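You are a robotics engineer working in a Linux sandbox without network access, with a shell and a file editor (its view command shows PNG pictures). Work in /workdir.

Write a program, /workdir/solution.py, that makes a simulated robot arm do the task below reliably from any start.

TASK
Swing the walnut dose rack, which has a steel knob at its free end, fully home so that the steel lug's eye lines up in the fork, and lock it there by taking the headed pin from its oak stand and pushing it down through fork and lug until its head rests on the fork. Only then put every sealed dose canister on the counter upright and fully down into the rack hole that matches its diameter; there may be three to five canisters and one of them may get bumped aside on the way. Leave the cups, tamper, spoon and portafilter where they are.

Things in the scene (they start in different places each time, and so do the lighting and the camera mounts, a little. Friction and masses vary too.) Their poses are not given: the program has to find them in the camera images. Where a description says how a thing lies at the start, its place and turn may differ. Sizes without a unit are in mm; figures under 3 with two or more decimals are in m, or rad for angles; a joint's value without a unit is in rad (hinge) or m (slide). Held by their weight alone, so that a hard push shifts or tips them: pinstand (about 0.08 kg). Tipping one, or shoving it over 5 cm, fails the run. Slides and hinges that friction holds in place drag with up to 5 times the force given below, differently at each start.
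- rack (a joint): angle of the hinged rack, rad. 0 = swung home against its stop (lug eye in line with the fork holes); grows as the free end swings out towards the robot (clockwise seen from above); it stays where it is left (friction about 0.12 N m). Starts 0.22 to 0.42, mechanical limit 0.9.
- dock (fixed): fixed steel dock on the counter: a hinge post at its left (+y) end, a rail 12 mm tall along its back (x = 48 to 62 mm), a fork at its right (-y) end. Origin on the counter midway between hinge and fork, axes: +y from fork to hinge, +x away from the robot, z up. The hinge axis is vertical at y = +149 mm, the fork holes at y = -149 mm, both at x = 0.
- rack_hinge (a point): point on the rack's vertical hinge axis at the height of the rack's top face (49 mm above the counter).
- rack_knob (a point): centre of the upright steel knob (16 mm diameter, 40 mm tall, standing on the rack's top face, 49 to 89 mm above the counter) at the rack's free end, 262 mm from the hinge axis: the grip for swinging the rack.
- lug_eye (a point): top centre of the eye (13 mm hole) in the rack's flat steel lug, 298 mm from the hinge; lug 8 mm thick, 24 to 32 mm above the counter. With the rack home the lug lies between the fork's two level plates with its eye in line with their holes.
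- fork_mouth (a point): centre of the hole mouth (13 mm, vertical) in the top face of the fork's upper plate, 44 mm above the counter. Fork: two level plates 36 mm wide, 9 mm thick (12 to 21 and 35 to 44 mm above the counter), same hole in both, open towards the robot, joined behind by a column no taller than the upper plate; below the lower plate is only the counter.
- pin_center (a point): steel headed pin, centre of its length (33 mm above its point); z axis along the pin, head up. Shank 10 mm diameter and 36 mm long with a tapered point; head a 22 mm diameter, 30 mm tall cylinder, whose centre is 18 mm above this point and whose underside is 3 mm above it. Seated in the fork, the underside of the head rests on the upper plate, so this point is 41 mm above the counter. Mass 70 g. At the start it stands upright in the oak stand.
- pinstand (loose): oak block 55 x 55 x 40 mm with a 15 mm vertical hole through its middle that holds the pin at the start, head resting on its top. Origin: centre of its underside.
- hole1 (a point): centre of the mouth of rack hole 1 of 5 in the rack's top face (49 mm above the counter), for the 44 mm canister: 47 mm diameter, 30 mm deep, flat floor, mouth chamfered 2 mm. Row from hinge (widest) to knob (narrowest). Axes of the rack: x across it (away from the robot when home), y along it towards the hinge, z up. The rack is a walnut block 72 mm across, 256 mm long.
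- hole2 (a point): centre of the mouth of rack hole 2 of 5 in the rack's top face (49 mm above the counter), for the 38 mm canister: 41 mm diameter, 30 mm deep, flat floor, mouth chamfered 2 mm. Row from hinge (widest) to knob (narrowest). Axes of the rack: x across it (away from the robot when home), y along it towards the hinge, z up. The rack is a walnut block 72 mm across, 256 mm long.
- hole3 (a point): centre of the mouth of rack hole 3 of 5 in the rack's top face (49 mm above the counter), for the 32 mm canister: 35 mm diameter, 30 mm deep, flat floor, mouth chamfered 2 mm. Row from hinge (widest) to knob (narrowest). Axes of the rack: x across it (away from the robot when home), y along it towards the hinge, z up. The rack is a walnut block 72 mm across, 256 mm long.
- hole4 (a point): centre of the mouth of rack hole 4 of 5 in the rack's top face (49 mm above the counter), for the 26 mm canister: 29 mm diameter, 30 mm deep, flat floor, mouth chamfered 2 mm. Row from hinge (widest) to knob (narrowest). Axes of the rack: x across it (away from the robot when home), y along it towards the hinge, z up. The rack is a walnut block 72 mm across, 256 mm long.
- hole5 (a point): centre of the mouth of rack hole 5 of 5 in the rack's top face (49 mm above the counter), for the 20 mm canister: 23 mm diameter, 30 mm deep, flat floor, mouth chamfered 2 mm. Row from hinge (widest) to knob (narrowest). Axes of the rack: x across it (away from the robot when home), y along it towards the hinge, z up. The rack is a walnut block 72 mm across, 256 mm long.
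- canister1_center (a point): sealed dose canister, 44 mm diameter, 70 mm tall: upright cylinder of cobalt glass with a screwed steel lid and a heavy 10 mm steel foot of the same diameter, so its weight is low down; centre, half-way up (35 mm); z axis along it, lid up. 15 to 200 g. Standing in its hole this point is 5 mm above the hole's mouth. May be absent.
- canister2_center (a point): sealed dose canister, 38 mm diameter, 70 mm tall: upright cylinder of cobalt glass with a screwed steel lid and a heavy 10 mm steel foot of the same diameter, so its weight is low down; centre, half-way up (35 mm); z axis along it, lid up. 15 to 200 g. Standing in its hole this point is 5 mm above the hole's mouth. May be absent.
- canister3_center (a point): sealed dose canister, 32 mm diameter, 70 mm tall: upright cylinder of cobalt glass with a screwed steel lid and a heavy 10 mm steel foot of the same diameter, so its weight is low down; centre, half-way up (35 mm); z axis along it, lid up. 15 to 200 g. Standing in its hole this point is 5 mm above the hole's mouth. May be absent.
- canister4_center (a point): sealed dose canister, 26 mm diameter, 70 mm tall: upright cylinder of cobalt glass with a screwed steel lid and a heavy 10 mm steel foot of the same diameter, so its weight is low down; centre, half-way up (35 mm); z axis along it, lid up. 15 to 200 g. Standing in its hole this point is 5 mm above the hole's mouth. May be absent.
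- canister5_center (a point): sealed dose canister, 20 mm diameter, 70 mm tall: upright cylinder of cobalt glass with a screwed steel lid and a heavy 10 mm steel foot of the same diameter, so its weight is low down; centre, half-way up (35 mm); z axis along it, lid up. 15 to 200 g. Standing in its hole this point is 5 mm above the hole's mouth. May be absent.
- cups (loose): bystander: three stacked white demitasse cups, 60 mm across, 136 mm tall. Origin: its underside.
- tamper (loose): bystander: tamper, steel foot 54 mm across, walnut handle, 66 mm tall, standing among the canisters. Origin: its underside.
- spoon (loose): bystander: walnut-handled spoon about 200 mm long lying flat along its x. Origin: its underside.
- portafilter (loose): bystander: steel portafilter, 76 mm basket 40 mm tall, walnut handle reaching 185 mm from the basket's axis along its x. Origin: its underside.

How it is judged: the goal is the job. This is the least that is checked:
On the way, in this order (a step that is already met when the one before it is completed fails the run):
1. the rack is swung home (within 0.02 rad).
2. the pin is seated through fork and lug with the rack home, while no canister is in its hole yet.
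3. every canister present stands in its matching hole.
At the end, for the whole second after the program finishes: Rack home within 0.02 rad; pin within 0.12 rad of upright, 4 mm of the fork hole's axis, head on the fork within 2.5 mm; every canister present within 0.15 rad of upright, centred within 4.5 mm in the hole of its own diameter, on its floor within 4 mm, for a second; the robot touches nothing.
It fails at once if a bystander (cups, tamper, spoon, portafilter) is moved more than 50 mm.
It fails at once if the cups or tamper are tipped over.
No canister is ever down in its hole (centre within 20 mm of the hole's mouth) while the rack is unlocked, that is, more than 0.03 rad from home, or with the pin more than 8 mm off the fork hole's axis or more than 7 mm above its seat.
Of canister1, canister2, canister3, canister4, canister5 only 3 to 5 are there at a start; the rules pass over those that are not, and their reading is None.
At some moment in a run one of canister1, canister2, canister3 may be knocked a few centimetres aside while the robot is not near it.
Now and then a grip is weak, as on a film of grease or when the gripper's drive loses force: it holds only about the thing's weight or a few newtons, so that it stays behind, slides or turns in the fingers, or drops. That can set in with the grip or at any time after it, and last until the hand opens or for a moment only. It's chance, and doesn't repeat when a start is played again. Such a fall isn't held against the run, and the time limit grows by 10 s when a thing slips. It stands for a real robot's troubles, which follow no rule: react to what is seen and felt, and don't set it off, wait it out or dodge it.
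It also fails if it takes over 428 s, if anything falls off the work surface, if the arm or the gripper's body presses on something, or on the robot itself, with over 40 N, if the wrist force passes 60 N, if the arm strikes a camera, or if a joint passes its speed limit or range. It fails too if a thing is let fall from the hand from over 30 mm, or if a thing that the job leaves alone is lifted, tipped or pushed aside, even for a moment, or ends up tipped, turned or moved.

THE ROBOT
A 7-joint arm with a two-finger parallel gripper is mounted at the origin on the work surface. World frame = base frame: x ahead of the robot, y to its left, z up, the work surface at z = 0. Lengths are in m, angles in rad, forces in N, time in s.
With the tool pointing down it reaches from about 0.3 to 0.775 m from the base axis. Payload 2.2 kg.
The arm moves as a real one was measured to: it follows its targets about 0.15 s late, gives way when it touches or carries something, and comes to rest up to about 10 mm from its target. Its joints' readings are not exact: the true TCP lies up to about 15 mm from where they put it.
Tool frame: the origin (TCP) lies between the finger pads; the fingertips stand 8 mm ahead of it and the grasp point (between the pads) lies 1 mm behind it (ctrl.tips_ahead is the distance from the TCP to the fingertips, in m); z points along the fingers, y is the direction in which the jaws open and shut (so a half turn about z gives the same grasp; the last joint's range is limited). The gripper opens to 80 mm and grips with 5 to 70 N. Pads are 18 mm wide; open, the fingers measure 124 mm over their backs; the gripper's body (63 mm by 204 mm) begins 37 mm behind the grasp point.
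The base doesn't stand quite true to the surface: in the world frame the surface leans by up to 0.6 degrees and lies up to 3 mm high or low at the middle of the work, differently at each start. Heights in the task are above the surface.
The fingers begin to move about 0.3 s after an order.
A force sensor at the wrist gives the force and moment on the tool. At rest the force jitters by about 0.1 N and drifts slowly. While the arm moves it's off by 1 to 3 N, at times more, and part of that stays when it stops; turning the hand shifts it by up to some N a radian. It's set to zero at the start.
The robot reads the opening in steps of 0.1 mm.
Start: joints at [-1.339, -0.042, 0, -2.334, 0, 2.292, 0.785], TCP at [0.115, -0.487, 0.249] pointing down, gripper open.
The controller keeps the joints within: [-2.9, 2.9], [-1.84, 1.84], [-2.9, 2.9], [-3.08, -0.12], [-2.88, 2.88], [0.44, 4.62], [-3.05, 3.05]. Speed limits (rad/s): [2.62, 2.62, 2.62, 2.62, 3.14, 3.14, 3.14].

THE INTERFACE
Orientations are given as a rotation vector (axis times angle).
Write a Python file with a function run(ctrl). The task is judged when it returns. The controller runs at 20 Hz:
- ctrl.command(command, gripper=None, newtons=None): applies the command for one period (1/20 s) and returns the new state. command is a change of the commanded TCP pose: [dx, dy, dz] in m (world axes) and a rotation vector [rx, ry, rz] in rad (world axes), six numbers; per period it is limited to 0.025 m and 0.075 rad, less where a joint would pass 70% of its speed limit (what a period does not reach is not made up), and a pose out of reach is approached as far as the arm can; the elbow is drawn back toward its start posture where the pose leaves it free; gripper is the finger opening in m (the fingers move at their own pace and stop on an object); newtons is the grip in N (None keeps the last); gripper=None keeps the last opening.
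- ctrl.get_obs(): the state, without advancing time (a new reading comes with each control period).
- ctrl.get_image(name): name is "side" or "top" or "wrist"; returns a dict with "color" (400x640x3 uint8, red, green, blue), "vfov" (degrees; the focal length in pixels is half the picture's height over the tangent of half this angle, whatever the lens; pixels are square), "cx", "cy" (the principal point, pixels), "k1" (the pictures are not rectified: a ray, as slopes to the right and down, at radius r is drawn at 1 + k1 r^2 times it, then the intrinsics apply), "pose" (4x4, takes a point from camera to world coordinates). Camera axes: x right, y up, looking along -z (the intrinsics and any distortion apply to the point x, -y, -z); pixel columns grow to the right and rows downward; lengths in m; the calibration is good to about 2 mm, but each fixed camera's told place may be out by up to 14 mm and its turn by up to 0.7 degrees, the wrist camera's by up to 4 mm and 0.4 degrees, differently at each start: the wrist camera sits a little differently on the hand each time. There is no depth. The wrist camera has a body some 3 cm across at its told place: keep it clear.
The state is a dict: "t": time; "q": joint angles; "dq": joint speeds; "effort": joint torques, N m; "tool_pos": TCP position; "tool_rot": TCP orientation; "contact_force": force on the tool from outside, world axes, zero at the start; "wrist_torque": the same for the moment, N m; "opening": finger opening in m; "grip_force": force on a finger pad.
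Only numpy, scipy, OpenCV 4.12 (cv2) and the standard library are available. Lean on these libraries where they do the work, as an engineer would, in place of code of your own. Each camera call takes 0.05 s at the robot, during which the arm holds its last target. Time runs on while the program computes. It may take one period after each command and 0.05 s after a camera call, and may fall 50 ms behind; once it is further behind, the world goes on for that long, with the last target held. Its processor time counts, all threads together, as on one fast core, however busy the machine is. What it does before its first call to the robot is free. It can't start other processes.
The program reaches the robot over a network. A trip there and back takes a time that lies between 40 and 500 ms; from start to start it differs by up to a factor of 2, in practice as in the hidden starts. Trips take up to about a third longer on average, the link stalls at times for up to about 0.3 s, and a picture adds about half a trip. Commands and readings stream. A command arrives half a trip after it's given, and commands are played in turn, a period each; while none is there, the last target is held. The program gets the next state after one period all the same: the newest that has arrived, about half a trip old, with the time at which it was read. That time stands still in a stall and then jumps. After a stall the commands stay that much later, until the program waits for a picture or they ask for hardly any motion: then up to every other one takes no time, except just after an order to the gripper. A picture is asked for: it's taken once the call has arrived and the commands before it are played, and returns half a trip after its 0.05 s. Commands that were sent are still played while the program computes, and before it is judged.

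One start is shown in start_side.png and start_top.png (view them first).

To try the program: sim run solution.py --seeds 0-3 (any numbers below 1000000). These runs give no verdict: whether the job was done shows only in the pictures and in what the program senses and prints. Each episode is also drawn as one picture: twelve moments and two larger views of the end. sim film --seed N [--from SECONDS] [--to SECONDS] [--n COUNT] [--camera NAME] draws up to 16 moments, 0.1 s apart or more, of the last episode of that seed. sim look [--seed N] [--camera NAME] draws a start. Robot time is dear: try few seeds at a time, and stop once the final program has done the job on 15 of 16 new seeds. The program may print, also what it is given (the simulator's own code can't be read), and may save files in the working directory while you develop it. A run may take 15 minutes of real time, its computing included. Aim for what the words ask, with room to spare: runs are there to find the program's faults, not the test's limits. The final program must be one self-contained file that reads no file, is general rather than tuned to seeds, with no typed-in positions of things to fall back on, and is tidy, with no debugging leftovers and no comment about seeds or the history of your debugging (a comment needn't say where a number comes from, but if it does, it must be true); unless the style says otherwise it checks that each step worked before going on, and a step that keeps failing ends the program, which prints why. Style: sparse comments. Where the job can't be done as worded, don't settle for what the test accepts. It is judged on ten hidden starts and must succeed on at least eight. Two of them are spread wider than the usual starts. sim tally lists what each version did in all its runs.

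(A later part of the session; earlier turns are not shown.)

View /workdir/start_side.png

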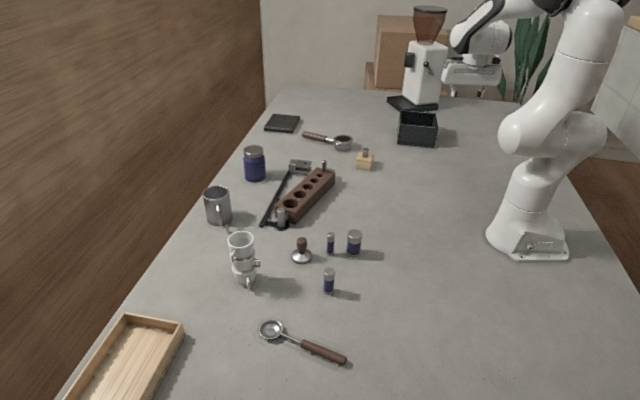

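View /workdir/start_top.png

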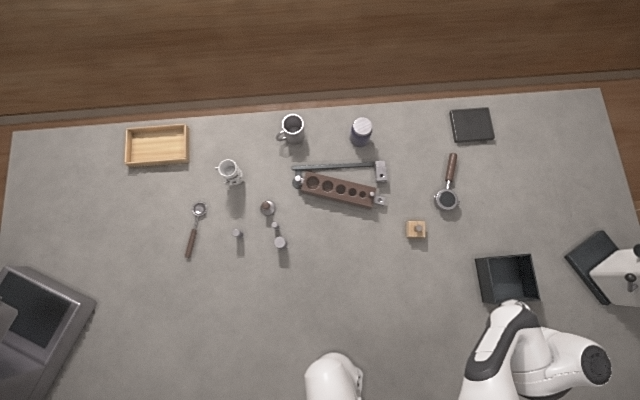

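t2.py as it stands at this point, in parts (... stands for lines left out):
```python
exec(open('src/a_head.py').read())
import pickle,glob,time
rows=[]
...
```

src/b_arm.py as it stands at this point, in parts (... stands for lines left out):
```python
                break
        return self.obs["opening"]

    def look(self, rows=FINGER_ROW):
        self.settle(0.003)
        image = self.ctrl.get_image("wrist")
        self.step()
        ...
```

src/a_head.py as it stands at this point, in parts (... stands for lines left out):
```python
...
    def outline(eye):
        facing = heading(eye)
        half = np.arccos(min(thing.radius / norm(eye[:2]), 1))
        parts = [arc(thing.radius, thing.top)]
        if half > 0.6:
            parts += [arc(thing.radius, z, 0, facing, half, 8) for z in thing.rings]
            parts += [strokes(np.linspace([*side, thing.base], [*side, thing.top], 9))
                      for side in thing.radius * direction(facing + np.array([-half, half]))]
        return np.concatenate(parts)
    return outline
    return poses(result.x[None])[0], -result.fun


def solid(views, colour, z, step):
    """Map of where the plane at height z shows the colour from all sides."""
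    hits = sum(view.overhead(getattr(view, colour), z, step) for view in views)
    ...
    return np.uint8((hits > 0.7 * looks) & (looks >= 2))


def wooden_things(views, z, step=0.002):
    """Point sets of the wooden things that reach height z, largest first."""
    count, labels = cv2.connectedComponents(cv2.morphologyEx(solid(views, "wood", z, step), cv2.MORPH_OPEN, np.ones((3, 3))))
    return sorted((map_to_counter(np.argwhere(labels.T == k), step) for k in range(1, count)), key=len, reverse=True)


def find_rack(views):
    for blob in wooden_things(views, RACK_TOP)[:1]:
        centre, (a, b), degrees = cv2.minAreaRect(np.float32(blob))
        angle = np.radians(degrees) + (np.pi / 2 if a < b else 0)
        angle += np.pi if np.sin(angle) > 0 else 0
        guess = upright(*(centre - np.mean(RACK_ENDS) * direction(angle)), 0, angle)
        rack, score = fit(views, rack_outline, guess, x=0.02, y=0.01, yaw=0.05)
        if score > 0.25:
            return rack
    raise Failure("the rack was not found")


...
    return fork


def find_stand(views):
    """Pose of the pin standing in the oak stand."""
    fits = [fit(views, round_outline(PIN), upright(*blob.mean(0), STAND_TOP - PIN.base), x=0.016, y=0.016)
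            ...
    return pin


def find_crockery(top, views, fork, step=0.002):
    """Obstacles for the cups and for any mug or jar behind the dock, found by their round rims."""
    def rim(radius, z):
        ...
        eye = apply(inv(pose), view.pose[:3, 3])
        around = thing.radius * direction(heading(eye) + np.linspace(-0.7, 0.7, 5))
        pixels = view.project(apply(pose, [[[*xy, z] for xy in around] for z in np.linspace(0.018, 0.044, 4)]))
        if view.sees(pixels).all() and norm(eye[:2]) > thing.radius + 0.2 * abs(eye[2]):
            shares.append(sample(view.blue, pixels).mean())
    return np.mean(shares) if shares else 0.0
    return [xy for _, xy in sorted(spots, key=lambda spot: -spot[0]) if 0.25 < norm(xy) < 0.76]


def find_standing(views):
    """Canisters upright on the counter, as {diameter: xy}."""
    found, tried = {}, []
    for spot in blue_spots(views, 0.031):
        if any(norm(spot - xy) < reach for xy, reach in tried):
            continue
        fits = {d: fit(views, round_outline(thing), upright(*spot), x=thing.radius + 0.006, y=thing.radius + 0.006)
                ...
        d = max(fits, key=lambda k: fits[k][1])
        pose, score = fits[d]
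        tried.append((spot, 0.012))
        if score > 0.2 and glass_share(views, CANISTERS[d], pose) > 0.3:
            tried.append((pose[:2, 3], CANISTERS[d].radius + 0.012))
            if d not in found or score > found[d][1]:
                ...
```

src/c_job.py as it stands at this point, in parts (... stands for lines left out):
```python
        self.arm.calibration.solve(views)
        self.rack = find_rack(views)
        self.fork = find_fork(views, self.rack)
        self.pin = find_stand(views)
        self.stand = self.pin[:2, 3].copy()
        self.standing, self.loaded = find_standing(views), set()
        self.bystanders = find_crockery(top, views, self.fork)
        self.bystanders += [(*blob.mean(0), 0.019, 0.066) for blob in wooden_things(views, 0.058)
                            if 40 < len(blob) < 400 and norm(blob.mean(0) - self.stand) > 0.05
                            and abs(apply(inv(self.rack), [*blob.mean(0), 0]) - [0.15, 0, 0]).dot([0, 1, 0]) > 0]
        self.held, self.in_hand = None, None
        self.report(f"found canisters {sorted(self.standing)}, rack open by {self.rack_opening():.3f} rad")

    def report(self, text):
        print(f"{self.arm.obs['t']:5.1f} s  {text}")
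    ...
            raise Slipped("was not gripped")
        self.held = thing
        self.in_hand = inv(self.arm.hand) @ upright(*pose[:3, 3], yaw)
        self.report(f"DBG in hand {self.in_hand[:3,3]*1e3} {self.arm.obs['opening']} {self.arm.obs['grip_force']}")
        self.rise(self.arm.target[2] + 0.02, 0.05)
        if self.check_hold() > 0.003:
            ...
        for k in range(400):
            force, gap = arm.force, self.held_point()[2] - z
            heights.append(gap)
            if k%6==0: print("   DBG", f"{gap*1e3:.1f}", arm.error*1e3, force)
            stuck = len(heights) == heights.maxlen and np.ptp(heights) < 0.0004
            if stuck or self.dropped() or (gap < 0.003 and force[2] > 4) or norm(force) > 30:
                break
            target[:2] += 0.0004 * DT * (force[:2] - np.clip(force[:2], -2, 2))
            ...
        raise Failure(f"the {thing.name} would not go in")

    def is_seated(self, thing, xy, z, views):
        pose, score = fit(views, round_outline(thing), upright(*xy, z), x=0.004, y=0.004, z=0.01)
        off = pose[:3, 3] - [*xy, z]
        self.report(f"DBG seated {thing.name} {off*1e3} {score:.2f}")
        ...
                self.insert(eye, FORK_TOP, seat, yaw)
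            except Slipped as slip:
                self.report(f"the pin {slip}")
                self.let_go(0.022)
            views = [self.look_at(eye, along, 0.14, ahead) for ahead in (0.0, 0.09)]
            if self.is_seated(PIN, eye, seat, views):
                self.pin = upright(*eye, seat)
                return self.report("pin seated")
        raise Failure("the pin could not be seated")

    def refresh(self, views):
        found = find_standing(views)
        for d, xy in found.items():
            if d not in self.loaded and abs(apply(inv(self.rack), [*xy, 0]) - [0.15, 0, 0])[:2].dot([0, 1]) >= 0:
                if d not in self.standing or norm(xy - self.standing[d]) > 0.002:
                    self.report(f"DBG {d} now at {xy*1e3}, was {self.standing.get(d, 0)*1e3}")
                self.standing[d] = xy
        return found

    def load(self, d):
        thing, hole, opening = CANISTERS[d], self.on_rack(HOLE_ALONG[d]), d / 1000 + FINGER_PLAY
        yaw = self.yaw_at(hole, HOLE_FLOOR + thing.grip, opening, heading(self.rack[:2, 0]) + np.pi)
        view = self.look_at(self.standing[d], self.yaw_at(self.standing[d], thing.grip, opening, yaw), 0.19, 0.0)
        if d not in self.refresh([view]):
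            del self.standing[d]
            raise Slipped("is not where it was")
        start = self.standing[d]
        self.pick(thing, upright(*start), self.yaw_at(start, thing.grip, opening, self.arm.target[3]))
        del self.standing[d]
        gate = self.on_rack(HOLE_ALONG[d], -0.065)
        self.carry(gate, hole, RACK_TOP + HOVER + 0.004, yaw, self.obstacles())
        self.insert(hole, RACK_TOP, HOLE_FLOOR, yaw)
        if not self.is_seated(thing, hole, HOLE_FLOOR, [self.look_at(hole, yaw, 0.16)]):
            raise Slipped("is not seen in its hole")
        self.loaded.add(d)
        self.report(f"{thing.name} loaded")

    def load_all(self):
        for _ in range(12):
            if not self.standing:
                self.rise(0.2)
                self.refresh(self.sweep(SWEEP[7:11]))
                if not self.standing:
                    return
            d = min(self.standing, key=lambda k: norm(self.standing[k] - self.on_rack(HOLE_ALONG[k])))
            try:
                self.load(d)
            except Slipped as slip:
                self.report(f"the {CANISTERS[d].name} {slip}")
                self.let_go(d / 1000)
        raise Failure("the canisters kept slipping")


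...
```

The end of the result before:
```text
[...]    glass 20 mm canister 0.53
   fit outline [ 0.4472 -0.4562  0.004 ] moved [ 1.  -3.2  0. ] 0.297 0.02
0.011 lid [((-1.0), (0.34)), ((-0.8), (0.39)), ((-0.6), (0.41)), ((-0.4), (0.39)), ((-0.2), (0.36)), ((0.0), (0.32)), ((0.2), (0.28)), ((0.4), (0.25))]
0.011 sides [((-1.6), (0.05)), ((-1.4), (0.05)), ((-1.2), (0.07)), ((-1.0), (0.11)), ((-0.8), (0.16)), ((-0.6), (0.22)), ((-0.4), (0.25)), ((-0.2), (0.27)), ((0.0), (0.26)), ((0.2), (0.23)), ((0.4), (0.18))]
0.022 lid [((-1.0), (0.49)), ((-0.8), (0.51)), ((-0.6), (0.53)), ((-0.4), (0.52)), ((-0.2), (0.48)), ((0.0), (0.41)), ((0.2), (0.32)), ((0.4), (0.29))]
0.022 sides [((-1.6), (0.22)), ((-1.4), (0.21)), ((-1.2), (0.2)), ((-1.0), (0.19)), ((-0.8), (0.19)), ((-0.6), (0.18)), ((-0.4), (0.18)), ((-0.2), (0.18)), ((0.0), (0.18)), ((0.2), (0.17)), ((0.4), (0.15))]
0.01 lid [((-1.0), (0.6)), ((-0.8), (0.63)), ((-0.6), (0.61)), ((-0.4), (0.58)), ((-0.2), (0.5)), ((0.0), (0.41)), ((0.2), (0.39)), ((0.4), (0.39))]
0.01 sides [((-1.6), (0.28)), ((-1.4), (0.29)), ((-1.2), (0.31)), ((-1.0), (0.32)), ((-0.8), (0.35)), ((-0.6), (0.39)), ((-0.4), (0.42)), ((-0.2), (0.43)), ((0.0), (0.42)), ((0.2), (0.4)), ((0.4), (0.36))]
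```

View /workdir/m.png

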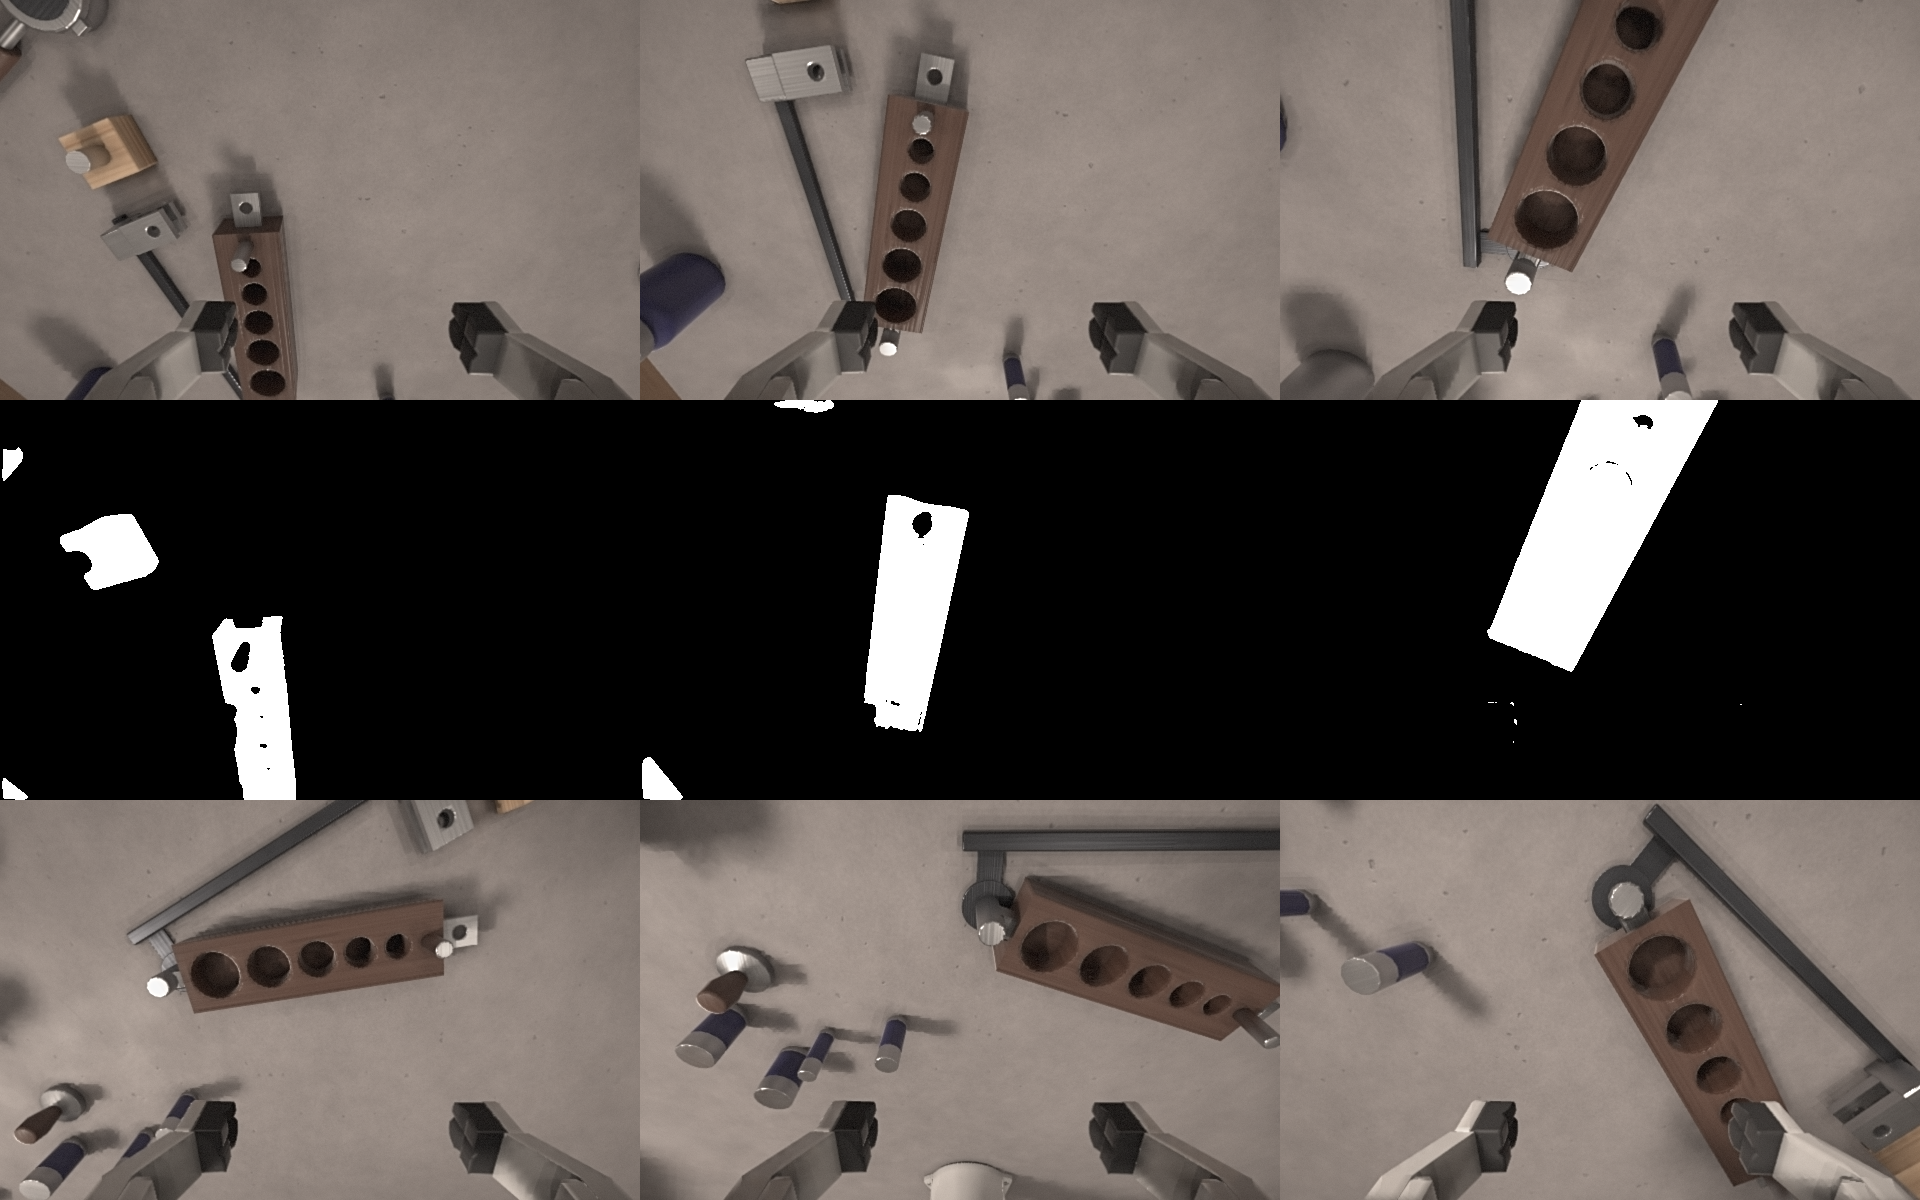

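```bash
cd /workdir; python3 - <<'E'
s=open('src/a_head.py').read()
def between(a,b,new):
    global s
    i=s.index(a);j=s.index(b,i);s=s[:i]+new+s[j:]
between("SWEEP = [","\nFINGER_ROW",'''SWEEP = [(-0.88, 0.55, 0.28, -1.2, 0), (-0.68, 0.57, 0.27, -1.3, 0), (-0.42, 0.55, 0.20, -1.1, 0),
         (-0.40, 0.57, 0.26, -0.2, 0), (-0.10, 0.60, 0.23, 0.0, 0.3), (-0.20, 0.54, 0.19, 0.8, 0),
         (-0.20, 0.52, 0.26, 1.5, -0.3), (0.10, 0.55, 0.27, 1.6, 0), (0.35, 0.56, 0.28, 1.6, 0),
         (0.60, 0.56, 0.28, 1.6, 0), (0.88, 0.53, 0.28, 1.6, 0), (0.55, 0.53, 0.27, 2.4, 0)]
''')
s=s.replace("parts = [arc(thing.radius, thing.top)]","parts = [arc(thing.radius - 0.0006, thing.top)]")
s=s.replace("parts += [arc(thing.radius, z, 0, facing, half, 8)","parts += [arc(thing.radius - 0.0003, z, 0, facing, half, 8)").replace("for side in thing.radius * direction","for side in (thing.radius - 0.0002) * direction")
s=s.replace("def solid(views, colour, z, step):","def solid(views, colour, z, step):")
between("def solid(","def find_rack",'''def wooden_things(views, z, step=0.002):
    """Point sets of the places at height z that look wooden from all sides, largest first."""
    hits = sum(view.overhead(view.wood, z, step) for view in views)
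    looks = sum(view.overhead(np.ones_like(view.wood), z, step) for view in views)
    solid = cv2.morphologyEx(np.uint8((hits > 0.7 * looks) & (looks >= 2)), cv2.MORPH_OPEN, np.ones((3, 3)))
    count, labels = cv2.connectedComponents(solid)
    return sorted((map_to_counter(np.argwhere(labels.T == k), step) for k in range(1, count)), key=len, reverse=True)


def off_rack(rack, points):
    """Distance of points on the counter from the rack's footprint."""
    local = (points - rack[:2, 3]) @ rack[:2, :2]
    return norm(np.maximum(abs(local - [np.mean(RACK_ENDS), 0]) - [np.ptp(RACK_ENDS) / 2, RACK_HALF_WIDTH], 0), axis=-1)


''')
between("def find_stand(","def find_crockery",'''def find_pin_in_stand(views, rack):
    blobs = [blob[off_rack(rack, blob) > 0.012] for blob in wooden_things(views, STAND_TOP - 0.008)]
    fits = [fit(views, round_outline(PIN), upright(*blob.mean(0), STAND_TOP - PIN.base), x=0.024, y=0.024)
            for blob in blobs if len(blob) > 150]
    pin, score = max(fits, key=lambda found: found[1], default=(None, 0))
    if score < 0.18:
        raise Failure("the pin was not found in its stand")
    return pin


''')
between("def find_standing","zzzz" if 0 else "    found, tried",'''def find_standing(views, rack):
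    """Canisters upright on the counter, as {diameter: xy}."""
''')
s=s.replace("if any(norm(spot - xy) < reach for xy, reach in tried):","if off_rack(rack, spot) == 0 or any(norm(spot - xy) < reach for xy, reach in tried):")
s=s.replace("if score > 0.2 and glass_share(views, CANISTERS[d], pose) > 0.3:","if score > 0.2 and off_rack(rack, pose[:2, 3]) > 0 and glass_share(views, CANISTERS[d], pose) > 0.3:")
open('src/a_head.py','w').write(s)

s=open('src/c_job.py').read()
s=s.replace("find_stand(views)","find_pin_in_stand(views, self.rack)").replace("find_standing(views)","find_standing(views, self.rack)")
s=s.replace("abs(apply(inv(self.rack), [*blob.mean(0), 0]) - [0.15, 0, 0]).dot([0, 1, 0]) > 0","off_rack(self.rack, blob.mean(0)) > 0")
s=s.replace(" and abs(apply(inv(self.rack), [*xy, 0]) - [0.15, 0, 0])[:2].dot([0, 1]) >= 0","")
s=s.replace('''            if k%6==0: print("   DBG", f"{gap*1e3:.1f}", arm.error*1e3, force)\n''','''            if k%6==0 and gap>.003 and norm(force)>2: print("   DBG", f"{gap*1e3:.1f}", arm.error*1e3, force)\n''')
s=s.replace("(gap < 0.003 and force[2] > 4)","(gap < 0.0025 and force[2] > 2)")
s=s.replace("x=0.004, y=0.004, z=0.01)","x=0.004, y=0.004, **({'z': 0.008} if len(views) > 1 else {}))")
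s=s.replace('''            del self.standing[d]
            raise Slipped("is not where it was")
''','''            last = self.standing.pop(d)
            self.refresh([self.look_at(last, self.arm.target[3], 0.26, ahead) for ahead in (-0.06, 0.1)])
            return
''')
s=s.replace('''                self.let_go(d / 1000)
''','''                if self.held:
                    self.let_go(d / 1000)
''').replace('''                self.let_go(0.022)
''','''                if self.held:
                    self.let_go(0.022)
''').replace("range(12)","range(9)")
open('src/c_job.py','w').write(s)
E
cat src/a_head.py src/b_arm.py src/c_job.py src/z_dev.py > dev.py; sim run dev.py --seeds 2-5
```

```text
seed 2: ran (285.29 s, 2.04 s of it while the program computed)
  peaks (forces smoothed over 0.04 s; joint_speed as a share of its limit): {'wrist_N': 3.66, 'joint_speed': 0.48}
  printed:
    calibrated on 1702 patches, median error 0.12 mm
     44.2 s  found canisters [20, 26, 32, 38, 44], rack open by 0.340 rad
     68.5 s  rack is 0.0017 rad from home
     70.7 s  DBG pick pin score 0.48 moved [0.4 0.5]
     76.2 s  DBG in hand [-0.5  0.7 52.4] 0.020187999999999998 39.99899446964264
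     78.1 s  DBG hold slide 0.2 0.47 full [-0.   0.6  0.2] -0.003 0.52 grip 40.0
     81.2 s  DBG hold slide 0.2 0.49 full [0.7 0.6 1.4] 0.007 0.55 grip 40.0
     87.1 s  DBG lowered gap -0.2 [-0.6  1.   2.1]
     93.1 s  DBG seated pin [ 0.7 -0.5  0.6] 0.47
     93.1 s  pin seated
    102.8 s  DBG pick 26 mm canister score 0.40 moved [-0.1 -0.1]
    107.3 s  DBG in hand [-0.1 -0.6 56.2] 0.025235 39.94216632563621
    109.1 s  DBG hold slide 0.3 0.32 full [ 0.4 -0.7  0.5] 0.002 0.41 grip 39.9
    115.0 s  DBG hold slide -0.7 0.30 full [ 0.7 -0.8  0. ] -0.003 0.43 grip 39.9
    120.8 s  DBG lowered gap 0.4 [-0.2  0.2  2. ]
    124.7 s  DBG seated 26 mm canister [ 0.4 -0.5  0. ] 0.54
    124.7 s  26 mm canister loaded
    133.1 s  DBG pick 44 mm canister score 0.37 moved [-0.1 -0. ]
    137.8 s  DBG in hand [-0.4 -0.5 55.8] 0.043363 39.998618960380554
    139.6 s  DBG hold slide 0.1 0.42 full [-1.1 -0.6 -1.2] 0.006 0.49 grip 40.0
    146.3 s  DBG hold slide -0.2 0.52 full [-0.1 -0.3  0. ] 0.007 0.58 grip 40.0
    152.6 s  DBG lowered gap 0.4 [-0.5 -0.1  2.6]
    156.8 s  DBG seated 44 mm canister [ 0.9 -0.1  0. ] 0.61
    156.8 s  44 mm canister loaded
    165.2 s  DBG pick 38 mm canister score 0.36 moved [-0.1 -0.3]
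    169.6 s  DBG in hand [-0.5 -0.6 56.6] 0.037286 39.98965680599213
    171.4 s  DBG hold slide 0.4 0.41 full [-0.8 -0.4 -0.8] 0.007 0.47 grip 40.0
    180.2 s  DBG hold slide -0.6 0.42 full [-0.5 -0.4 -0.2] 0.010 0.49 grip 40.0
    185.3 s  DBG lowered gap 0.1 [-0.5  0.   2.2]
    189.6 s  DBG seated 38 mm canister [ 1.  -0.1  0. ] 0.52
    189.6 s  38 mm canister loaded
    197.8 s  DBG pick 20 mm canister score 0.39 moved [-0.1 -0.2]
    202.3 s  DBG in hand [-0.4 -0.5 56.2] 0.019157999999999998 39.97398488223553
    204.1 s  DBG hold slide -0.7 0.34 full [ 0.2 -0.4 -0.5] -0.001 0.35 grip 40.0
    213.6 s  DBG hold slide -0.7 0.36 full [-0.6 -0.4  0.6] 0.025 0.46 grip 40.0
    218.5 s  DBG lowered gap 0.4 [-0.5  0.1  2. ]
    222.3 s  DBG seated 20 mm canister [ 0.4 -0.4  0. ] 0.46
    222.3 s  20 mm canister loaded
    234.2 s  DBG 32 now at [474.3 499.7], was 0.0
    238.7 s  DBG pick 32 mm canister score 0.40 moved [-0.  -0.3]
    244.7 s  DBG in hand [-0.3 -0.6 57. ] 0.031312 39.963293398031965
    246.6 s  DBG hold slide -0.0 0.39 full [ 0.1 -0.5  0.1] -0.000 0.43 grip 40.0
    258.9 s  DBG hold slide -0.0 0.39 full [ 0.4 -0.5  0.3] -0.000 0.45 grip 40.0
    264.5 s  DBG lowered gap -0.4 [-0.6  0.   2.3]
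    268.8 s  DBG seated 32 mm canister [ 0.5 -0.1  0. ] 0.51
    268.8 s  32 mm canister loaded
    283.7 s  done: rack locked, canisters [20, 26, 32, 38, 44] loaded
    log data/r88685.pkl
seed 3: ran (208.15 s, 4.34 s of it while the program computed)
  peaks (forces smoothed over 0.04 s; joint_speed as a share of its limit): {'wrist_N': 3.01, 'joint_speed': 0.48}
  printed:
    calibrated on 1521 patches, median error 0.13 mm
     41.8 s  found canisters [26, 32, 44], rack open by 0.238 rad
     68.0 s  rack is -0.0015 rad from home
     70.7 s  DBG pick pin score 0.39 moved [0.1 0.3]
     75.2 s  DBG in hand [-0.3  0.5 52.3] 0.020187999999999998 40.000478887447315
     76.8 s  DBG hold slide -0.3 0.31 full [-0.6  0.3 -0.6] 0.004 0.36 grip 40.0
     81.9 s  DBG hold slide 0.0 0.39 full [-1.9  0.3 -0.4] 0.021 0.44 grip 40.0
     86.9 s  DBG lowered gap 0.5 [-0.4  0.3  2.2]
     92.5 s  DBG seated pin [1.  0.  0.7] 0.36
     92.5 s  pin seated
    106.5 s  DBG 44 now at [531.7 263. ], was 0.0
    110.5 s  DBG pick 44 mm canister score 0.38 moved [-0.3 -0.4]
    114.8 s  DBG in hand [-0.1 -0.9 56. ] 0.043363 39.99985992908478
    116.8 s  DBG hold slide 0.7 0.33 full [ 0.3 -0.6  1. ] 0.006 0.46 grip 40.0
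    124.0 s  DBG hold slide 0.5 0.35 full [ 0.2 -0.6  0.7] 0.004 0.52 grip 40.0
    130.2 s  DBG lowered gap 0.0 [-0.6 -0.2  2.5]
    133.8 s  DBG seated 44 mm canister [1.1 0.5 0. ] 0.65
    133.8 s  44 mm canister loaded
    138.2 s  DBG pick 26 mm canister score 0.37 moved [ 0.1 -0.1]
    144.1 s  DBG in hand [ 0.5 -1.  56.3] 0.025235 39.85793799161911
    145.7 s  DBG hold slide 0.0 0.36 full [ 0.  -1.   0.1] 0.001 0.49 grip 39.9
    151.2 s  DBG hold slide 0.0 0.36 full [ 0.4 -0.9  0.3] 0.000 0.48 grip 39.9
    156.4 s  DBG lowered gap 0.3 [-0.4 -0.1  2.3]
    160.2 s  DBG seated 26 mm canister [ 0.2 -0.4  0. ] 0.59
    160.2 s  26 mm canister loaded
    168.4 s  DBG pick 32 mm canister score 0.39 moved [-0.3 -0.1]
    173.2 s  DBG in hand [-0.4 -0.7 56.2] 0.031312 39.95355580933392
    175.1 s  DBG hold slide -0.6 0.36 full [-0.1 -0.6 -0.3] 0.004 0.45 grip 40.0
    183.0 s  DBG hold slide -0.8 0.41 full [-0.3 -0.5 -0.3] 0.006 0.49 grip 40.0
    188.3 s  DBG lowered gap 0.2 [-0.5 -0.3  2.4]
    192.3 s  DBG seated 32 mm canister [0.7 0.4 0. ] 0.62
    192.3 s  32 mm canister loaded
    206.4 s  done: rack locked, canisters [26, 32, 44] loaded
    log data/rfe3ee.pkl
seed 4: ran (251.72 s, 1.77 s of it while the program computed)
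  peaks (forces smoothed over 0.04 s; joint_speed as a share of its limit): {'wrist_N': 3.42, 'joint_speed': 0.49}
  printed:
    calibrated on 1259 patches, median error 0.12 mm
     48.1 s  found canisters [20, 26, 32, 38, 44], rack open by 0.343 rad
     73.5 s  rack is 0.0005 rad from home
     76.8 s  DBG pick pin score 0.46 moved [0.1 0.4]
     83.5 s  DBG in hand [-0.1  1.  52.2] 0.020187999999999998 40.00029077331419
     85.6 s  DBG hold slide -0.1 0.26 full [-0.2  0.8  0. ] 0.000 0.42 grip 40.0
     91.7 s  DBG hold slide 0.1 0.21 full [-1.8  0.7  0.1] 0.025 0.36 grip 40.0
     97.5 s  DBG lowered gap -0.1 [-0.2 -0.   2. ]
    104.1 s  DBG seated pin [ 1.2 -0.1 -0. ] 0.46
    104.1 s  pin seated
    114.7 s  DBG pick 38 mm canister score 0.30 moved [ 0.3 -0.3]
    120.5 s  DBG in hand [-0.5 -0.6 56.7] 0.037286 39.99095320701599
    122.7 s  DBG hold slide -0.4 0.39 full [ 0.2 -0.5 -0.1] 0.004 0.49 grip 40.0
    126.6 s  DBG hold slide -0.8 0.34 full [ 0.1 -0.5 -0.2] 0.004 0.40 grip 40.0
    132.6 s  DBG lowered gap 0.2 [-0.6  0.1  2.7]
    136.9 s  DBG seated 38 mm canister [0.9 0.2 0. ] 0.52
    136.9 s  38 mm canister loaded
    142.3 s  DBG pick 26 mm canister score 0.32 moved [ 0.2 -0.3]
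    148.5 s  DBG in hand [-0.4 -0.9 56.7] 0.025235 39.93456490337849
    150.6 s  DBG hold slide -0.3 0.35 full [-0.1 -0.7 -0.2] 0.004 0.47 grip 39.9
    156.1 s  DBG hold slide -0.1 0.27 full [-2.4 -0.9 -0.3] 0.039 0.44 grip 39.9
    162.6 s  DBG lowered gap 0.2 [-0.4  0.2  2.5]
    167.0 s  DBG seated 26 mm canister [ 0.7 -0.1  0. ] 0.52
    167.0 s  26 mm canister loaded
    176.4 s  DBG pick 32 mm canister score 0.35 moved [0.1 0.1]
    181.2 s  DBG in hand [-0.4 -0.4 56.2] 0.031209 39.98692452907562
    183.2 s  DBG hold slide -0.0 0.40 full [-0.2 -0.5 -0.9] -0.007 0.44 grip 40.0
    189.7 s  DBG hold slide -0.1 0.38 full [-0.3 -0.3 -0.2] 0.003 0.41 grip 40.0
    194.9 s  DBG lowered gap 0.3 [-0.7  0.   2.1]
    199.7 s  DBG seated 32 mm canister [ 0.1 -0.2  0. ] 0.52
    199.7 s  32 mm canister loaded
    211.2 s  DBG 44 now at [464.3 416.3], was 0.0
    218.9 s  DBG 44 now at [464.2 416.2], was 0.0
    226.9 s  DBG 44 now at [464.1 416.5], was 0.0
    234.6 s  DBG 44 now at [464.4 416.7], was 0.0
    242.3 s  DBG 44 now at [464.2 416.5], was 0.0
    250.1 s  DBG 44 now at [464.2 416.6], was 0.0
    stopped: the canisters kept slipping
    log data/r40cb4.pkl
seed 5: ran (257.18 s, 2.84 s of it while the program computed)
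  peaks (forces smoothed over 0.04 s; joint_speed as a share of its limit): {'wrist_N': 23.59, 'joint_speed': 0.47}
  printed:
    calibrated on 1455 patches, median error 0.13 mm
     43.3 s  found canisters [20, 26, 38], rack open by 0.232 rad
     68.0 s  rack is 0.0007 rad from home
     70.2 s  DBG pick pin score 0.56 moved [-0.1  0.1]
     74.6 s  DBG in hand [-0.4  0.7 52.3] 0.020187999999999998 40.000165330275195
     76.3 s  DBG hold slide -0.1 0.46 full [-3.5  0.2 -1.1] 0.037 0.54 grip 40.0
     80.4 s  DBG hold slide -0.1 0.51 full [-1.7  0.6 -0. ] 0.027 0.56 grip 40.0
     85.6 s  DBG lowered gap 0.3 [-0.4  0.1  2.1]
     91.2 s  DBG seated pin [ 0.7 -0.4  1.2] 0.41
     91.2 s  pin seated
    102.3 s  DBG pick 38 mm canister score 0.40 moved [ 1.  -0.3]
    108.6 s  DBG in hand [ 0.6 -0.  57.2] 0.037389 32.50043570995331
    110.3 s  DBG hold slide -0.2 0.50 full [-0.2 -0.2 -0.1] 0.006 0.51 grip 32.2
    117.6 s  DBG hold slide -0.2 0.52 full [-0.1 -0.1 -0.2] 0.002 0.52 grip 32.2
    123.5 s  DBG lowered gap -0.3 [-0.6  0.1  2.6]
    127.8 s  DBG seated 38 mm canister [ 0.1 -0.3  0. ] 0.63
    127.8 s  38 mm canister loaded
    130.4 s  DBG 20 now at [608.   75.2], was [564.  374.8]
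    132.6 s  DBG pick 26 mm canister score 0.38 moved [ 0.  -0.2]
    138.4 s  DBG in hand [ 0.1 -0.6 56.3] 0.025235 39.96532685821876
    140.2 s  DBG hold slide 0.7 0.30 full [-0.9 -0.8  0. ] 0.007 0.39 grip 40.0
    145.6 s  DBG hold slide 0.2 0.33 full [-0.2 -0.7  0.2] 0.004 0.38 grip 40.0
    150.6 s  DBG lowered gap 0.3 [-0.7 -0.   2.3]
    154.6 s  DBG seated 26 mm canister [ 0.3 -0.7  0. ] 0.60
    154.6 s  26 mm canister loaded
    162.3 s  DBG 20 now at [614.6  69.3], was 0.0
    168.5 s  DBG 20 now at [614.7  69.2], was 0.0
    174.8 s  DBG 20 now at [614.6  69.5], was 0.0
    177.0 s  DBG 20 now at [613.   72.8], was [614.6  69.5]
    179.1 s  DBG pick 20 mm canister score 0.38 moved [-0.3  1.4]
    183.5 s  DBG in hand [ 0.4 -0.6 56.5] 0.021321 39.99996721744537
    187.7 s  DBG hold slide -4.4 0.36 full [-1.2  0.2 -3.1] 0.039 0.42 grip 40.0
    188.8 s  DBG lowered gap -3.9 [ 0.3  0.1 -0.3]
    190.8 s  the 20 mm canister slid in the fingers and was set down again
    211.9 s  DBG 20 now at [564.  376.4], was 0.0
    216.7 s  DBG pick 20 mm canister score 0.36 moved [ 0.4 -1.9]
    221.3 s  DBG in hand [-0.9 -0.2 56.7] 0.019157999999999998 39.986437847837806
    223.0 s  DBG hold slide 0.1 0.41 full [ 0.4 -0.3  0.4] -0.001 0.46 grip 40.0
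    231.7 s  DBG hold slide -0.1 0.39 full [ 0.5 -0.3  0.6] 0.003 0.45 grip 40.0
    237.3 s  DBG lowered gap -0.4 [-0.7  0.1  2.2]
    241.1 s  DBG seated 20 mm canister [ 0.1 -0.4  0. ] 0.55
    241.1 s  20 mm canister loaded
    255.6 s  done: rack locked, canisters [20, 26, 38] loaded
    log data/r1d30d.pkl
seed 2 drawn, picture: /workdir/pics/film_16_2.png
seed 3 drawn, picture: /workdir/pics/film_16_3.png
seed 4 drawn, picture: /workdir/pics/film_16_4.png
seed 5 drawn, picture: /workdir/pics/film_16_5.png
4 run
```

View /workdir/pics/film_16_2.png

```bash
cd /workdir; python3 - <<'E'
s=open('src/a_head.py').read()
def between(a,b,new):
    global s
    i=s.index(a);j=s.index(b,i) if b else len(s);s=s[:i]+new+s[j:]
s=s.replace("thing.radius + 0.2 * abs(eye[2])","thing.radius + 0.14 * abs(eye[2])")
between("def find_standing",None,'''def find_standing(views, rack, taken, sizes):
    """Canisters upright on the counter, as {diameter: xy}. `taken` are rows of x, y, radius."""
    found, tried = {}, [(row[:2], row[2] + 0.006) for row in taken]
    for spot in blue_spots(views, 0.031) if sizes else []:
        if off_rack(rack, spot) == 0 or any(norm(spot - xy) < reach for xy, reach in tried):
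            continue
        tried.append((spot, 0.012))
        fits = {d: fit(views, round_outline(thing), upright(*spot), x=thing.radius + 0.006, y=thing.radius + 0.006)
                for d, thing in CANISTERS.items()}
        d = max(fits, key=lambda k: fits[k][1])
        (pose, score), radius = fits[d], CANISTERS[d].radius
        xy = pose[:2, 3]
        free = min(off_rack(rack, xy), *(norm(taken[:, :2] - xy, axis=1) - taken[:, 2])) > radius / 2
        if score > 0.22 and free and glass_share(views, CANISTERS[d], pose) > 0.35:
            tried.append((xy, radius + 0.012))
            if d in sizes and score > found.get(d, (None, 0))[1]:
                found[d] = xy, score
    return {d: xy for d, (xy, _) in found.items()}
''')
open('src/a_head.py','w').write(s)

s=open('src/c_job.py').read()
s=s.replace("self.standing, self.loaded = find_standing(views, self.rack), set()","self.standing, self.loaded = {}, set()")
s=s.replace("        self.held, self.in_hand = None, None\n","        self.held, self.in_hand = None, None\n        self.refresh(views)\n")
between("    def refresh","    def load_all",'''    def refresh(self, views):
        """Updates the canisters on the counter; returns those that have left their place unseen."""
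        unconfirmed = {}
        for d, xy in list(self.standing.items()):
            pose, score = fit(views, round_outline(CANISTERS[d]), upright(*xy), x=0.002, y=0.002)
            if score > 0.25 and norm(pose[:2, 3] - xy) < 0.004:
                self.standing[d] = pose[:2, 3]
            else:
                unconfirmed[d] = self.standing.pop(d)
        sizes = set(CANISTERS) - self.loaded - set(self.standing)
        for d, xy in find_standing(views, self.rack, self.obstacles(), sizes).items():
            if norm(xy - unconfirmed.get(d, xy)) < 0.15:
                self.report(f"DBG {d} now at {xy*1e3}, was {unconfirmed.get(d, 0)*1e3}")
                self.standing[d] = xy
        missing = set(unconfirmed) - set(self.standing)
        self.standing = {**unconfirmed, **self.standing}
        return missing

    def load(self, d):
        thing, hole, opening = CANISTERS[d], self.on_rack(HOLE_ALONG[d]), d / 1000 + FINGER_PLAY
        yaw = self.yaw_at(hole, HOLE_FLOOR + thing.grip, opening, heading(self.rack[:2, 0]) + np.pi)
        view = self.look_at(self.standing[d], self.yaw_at(self.standing[d], thing.grip, opening, yaw), 0.19, 0.0)
        if d in self.refresh([view]):
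            last = self.standing.pop(d)
            self.refresh([view] + [self.look_at(last, self.arm.target[3], 0.26, ahead) for ahead in (-0.06, 0.1)])
            raise Slipped("has been moved")
        start = self.standing[d]
        self.pick(thing, upright(*start), self.yaw_at(start, thing.grip, opening, self.arm.target[3]))
        del self.standing[d]
        gate = self.on_rack(HOLE_ALONG[d], -0.065)
        self.carry(gate, hole, RACK_TOP + HOVER + 0.004, yaw, self.obstacles())
        self.insert(hole, RACK_TOP, HOLE_FLOOR, yaw)
        if not self.is_seated(thing, hole, HOLE_FLOOR, [self.look_at(hole, yaw, 0.16)]):
            raise Slipped("is not seen in its hole")
        self.loaded.add(d)
        self.report(f"{thing.name} loaded")

''')
s=s.replace('''        self.report(f"DBG in hand''','''        self.in_hand[1, 3] = 0
        self.report(f"DBG in hand''')
open('src/c_job.py','w').write(s)
E
cat src/a_head.py src/b_arm.py src/c_job.py src/z_dev.py > dev.py; sim run dev.py --seeds 10-17 > out.txt; grep -v "DBG \(in hand\|pick\|lowered\|seated\)\|slide -\?0\..*grip \(40\|39\)\|loaded$" out.txt;  grep "loaded$" out.txt | grep done
```

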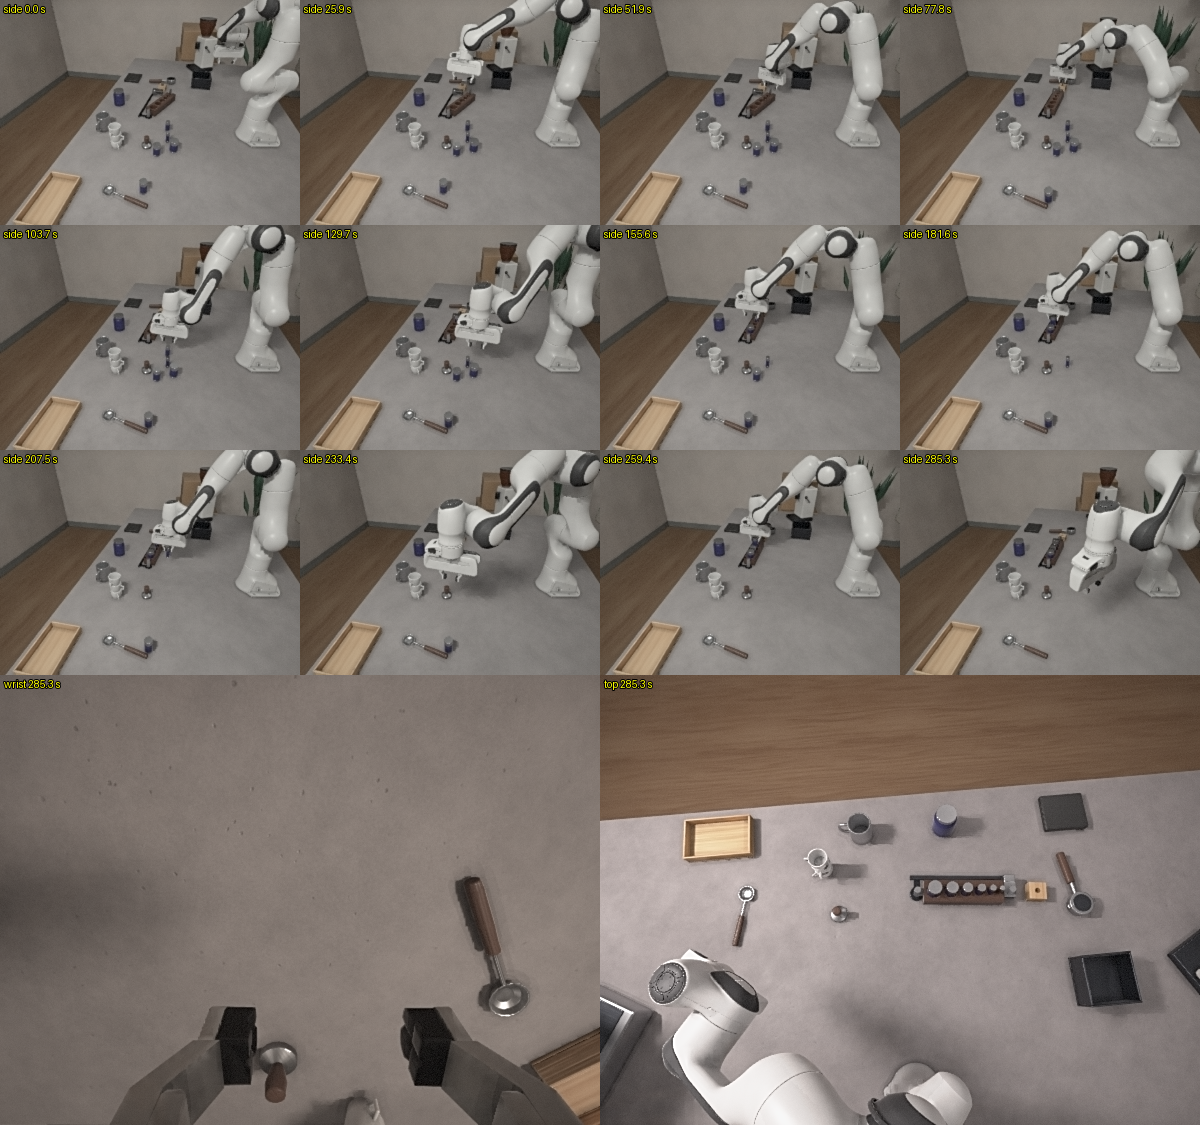

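```text
seed 10: ran (284.21 s, 1.88 s of it while the program computed)
  peaks (forces smoothed over 0.04 s; joint_speed as a share of its limit): {'wrist_N': 3.08, 'joint_speed': 0.49}
  printed:
    calibrated on 1561 patches, median error 0.11 mm
     47.6 s  DBG 38 now at [547.5 228.1], was 0.0
     47.6 s  DBG 26 now at [451.7 363.8], was 0.0
     47.6 s  DBG 32 now at [572.8 321.6], was 0.0
     47.6 s  DBG 20 now at [409.8 214.6], was 0.0
     47.6 s  found canisters [20, 26, 32, 38], rack open by 0.324 rad
     72.9 s  rack is 0.0008 rad from home
     99.7 s  pin seated
    152.7 s  DBG hold slide -21.2 0.30 full [  2.7  -0.2 -22.3] -0.067 0.33 grip 3.5
    156.9 s  the 20 mm canister slid in the fingers and was set down again
    log data/rfbce8.pkl
seed 11: ran (199.64 s, 2.21 s of it while the program computed)
  peaks (forces smoothed over 0.04 s; joint_speed as a share of its limit): {'wrist_N': 3.52, 'joint_speed': 0.48}
  printed:
    calibrated on 1507 patches, median error 0.14 mm
     42.6 s  DBG 44 now at [574.2  34.7], was 0.0
     42.6 s  DBG 20 now at [533.6 256.9], was 0.0
     42.6 s  DBG 32 now at [496.6 242.1], was 0.0
     42.6 s  found canisters [20, 32, 44], rack open by 0.249 rad
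     68.0 s  rack is -0.0010 rad from home
     91.0 s  pin seated
    137.2 s  DBG hold slide -4.1 0.50 full [ 0.4  0.2 -3. ] 0.010 0.53 grip 40.0
    log data/ref87a.pkl
seed 12: ran (293.5 s, 2.39 s of it while the program computed)
  peaks (forces smoothed over 0.04 s; joint_speed as a share of its limit): {'wrist_N': 3.17, 'joint_speed': 0.49}
  printed:
    calibrated on 1644 patches, median error 0.13 mm
     47.8 s  DBG 20 now at [451.  380.2], was 0.0
     47.8 s  DBG 32 now at [509.7  81.4], was 0.0
     47.8 s  DBG 44 now at [489.8 234.3], was 0.0
     47.8 s  DBG 26 now at [459.3 152.5], was 0.0
     47.8 s  DBG 38 now at [454.4 443.9], was 0.0
     47.8 s  found canisters [20, 26, 32, 38, 44], rack open by 0.290 rad
     74.9 s  rack is 0.0013 rad from home
    104.6 s  pin seated
    log data/r55617.pkl
seed 13: ran (229.12 s, 2.44 s of it while the program computed)
  peaks (forces smoothed over 0.04 s; joint_speed as a share of its limit): {'wrist_N': 3.23, 'joint_speed': 0.49}
  printed:
    calibrated on 1682 patches, median error 0.12 mm
     47.6 s  DBG 38 now at [502.5 282.5], was 0.0
     47.6 s  DBG 32 now at [449.9 211.4], was 0.0
     47.6 s  DBG 20 now at [369.5 382.1], was 0.0
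     47.6 s  found canisters [20, 32, 38], rack open by 0.234 rad
     73.7 s  rack is 0.0004 rad from home
    100.3 s  pin seated
    113.4 s  DBG 38 now at [513.1 344. ], was 0.0
    113.4 s  the 38 mm canister has been moved
    log data/r5d00e.pkl
seed 14: ran (217.93 s, 1.42 s of it while the program computed)
  peaks (forces smoothed over 0.04 s; joint_speed as a share of its limit): {'wrist_N': 3.01, 'joint_speed': 0.48}
  printed:
    calibrated on 1468 patches, median error 0.13 mm
     45.7 s  DBG 32 now at [444.6 220.9], was 0.0
     45.7 s  DBG 44 now at [401.9 275.5], was 0.0
     45.7 s  DBG 20 now at [589.7 316. ], was 0.0
     45.7 s  found canisters [20, 32, 44], rack open by 0.349 rad
     70.3 s  rack is 0.0006 rad from home
     94.7 s  pin seated
    135.2 s  the 32 mm canister has been moved
    139.2 s  DBG 32 now at [420.7 242. ], was 0.0
    log data/r3d35a.pkl
seed 15: ran (160.98 s, 2.87 s of it while the program computed)
  peaks (forces smoothed over 0.04 s; joint_speed as a share of its limit): {'wrist_N': 3.52, 'joint_speed': 0.48}
  printed:
    calibrated on 1435 patches, median error 0.14 mm
     44.5 s  DBG 38 now at [517.3  62.8], was 0.0
     44.5 s  DBG 26 now at [393.5 246.3], was 0.0
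     44.5 s  DBG 20 now at [661.  252.6], was 0.0
     44.5 s  found canisters [20, 26, 38], rack open by 0.334 rad
     69.8 s  rack is -0.0001 rad from home
     96.4 s  pin seated
    103.4 s  DBG 38 now at [447.5  51.1], was [517.3  62.8]
    stopped: no room for the hand at [0.7 0.3 0.1]
    log data/r7ba81.pkl
seed 16: ran (208.76 s, 1.75 s of it while the program computed)
  peaks (forces smoothed over 0.04 s; joint_speed as a share of its limit): {'wrist_N': 2.81, 'joint_speed': 0.48}
  printed:
    calibrated on 1759 patches, median error 0.12 mm
     42.4 s  DBG 26 now at [458.6  86.6], was 0.0
     42.4 s  DBG 32 now at [433.5 216.8], was 0.0
     42.4 s  DBG 44 now at [534.4 333.3], was 0.0
     42.4 s  found canisters [26, 32, 44], rack open by 0.345 rad
     66.5 s  rack is 0.0015 rad from home
     94.6 s  pin seated
    137.2 s  DBG hold slide -20.5 0.37 full [ -0.6  -0.1 -21.3] 0.002 0.36 grip 5.1
    141.0 s  the 44 mm canister slid in the fingers and was set down again
    log data/r1d334.pkl
seed 17: ran (261.02 s, 1.36 s of it while the program computed)
  peaks (forces smoothed over 0.04 s; joint_speed as a share of its limit): {'wrist_N': 3.45, 'joint_speed': 0.48}
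  printed:
    calibrated on 1748 patches, median error 0.12 mm
     44.4 s  DBG 26 now at [579.5 253. ], was 0.0
     44.4 s  DBG 32 now at [401.  203.6], was 0.0
     44.4 s  DBG 44 now at [546.  396.3], was 0.0
     44.4 s  DBG 20 now at [492.2 265.2], was 0.0
     44.4 s  found canisters [20, 26, 32, 44], rack open by 0.261 rad
     69.0 s  rack is 0.0006 rad from home
     96.5 s  pin seated
    103.5 s  DBG 32 now at [343.  210.9], was [401.  203.6]
    log data/rc7cf3.pkl
seed 10 drawn, picture: /workdir/pics/film_24_10.png
seed 11 drawn, picture: /workdir/pics/film_24_11.png
seed 12 drawn, picture: /workdir/pics/film_24_12.png
seed 13 drawn, picture: /workdir/pics/film_24_13.png
seed 14 drawn, picture: /workdir/pics/film_24_14.png
seed 15 drawn, picture: /workdir/pics/film_24_15.png
seed 16 drawn, picture: /workdir/pics/film_24_16.png
seed 17 drawn, picture: /workdir/pics/film_24_17.png
8 run
    282.4 s  done: rack locked, canisters [20, 26, 32, 38] loaded
    198.0 s  done: rack locked, canisters [20, 32, 44] loaded
    291.8 s  done: rack locked, canisters [20, 26, 32, 38, 44] loaded
    227.5 s  done: rack locked, canisters [20, 32, 38] loaded
    216.3 s  done: rack locked, canisters [20, 32, 44] loaded
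    207.2 s  done: rack locked, canisters [26, 32, 44] loaded
    259.5 s  done: rack locked, canisters [20, 26, 32, 44] loaded
```

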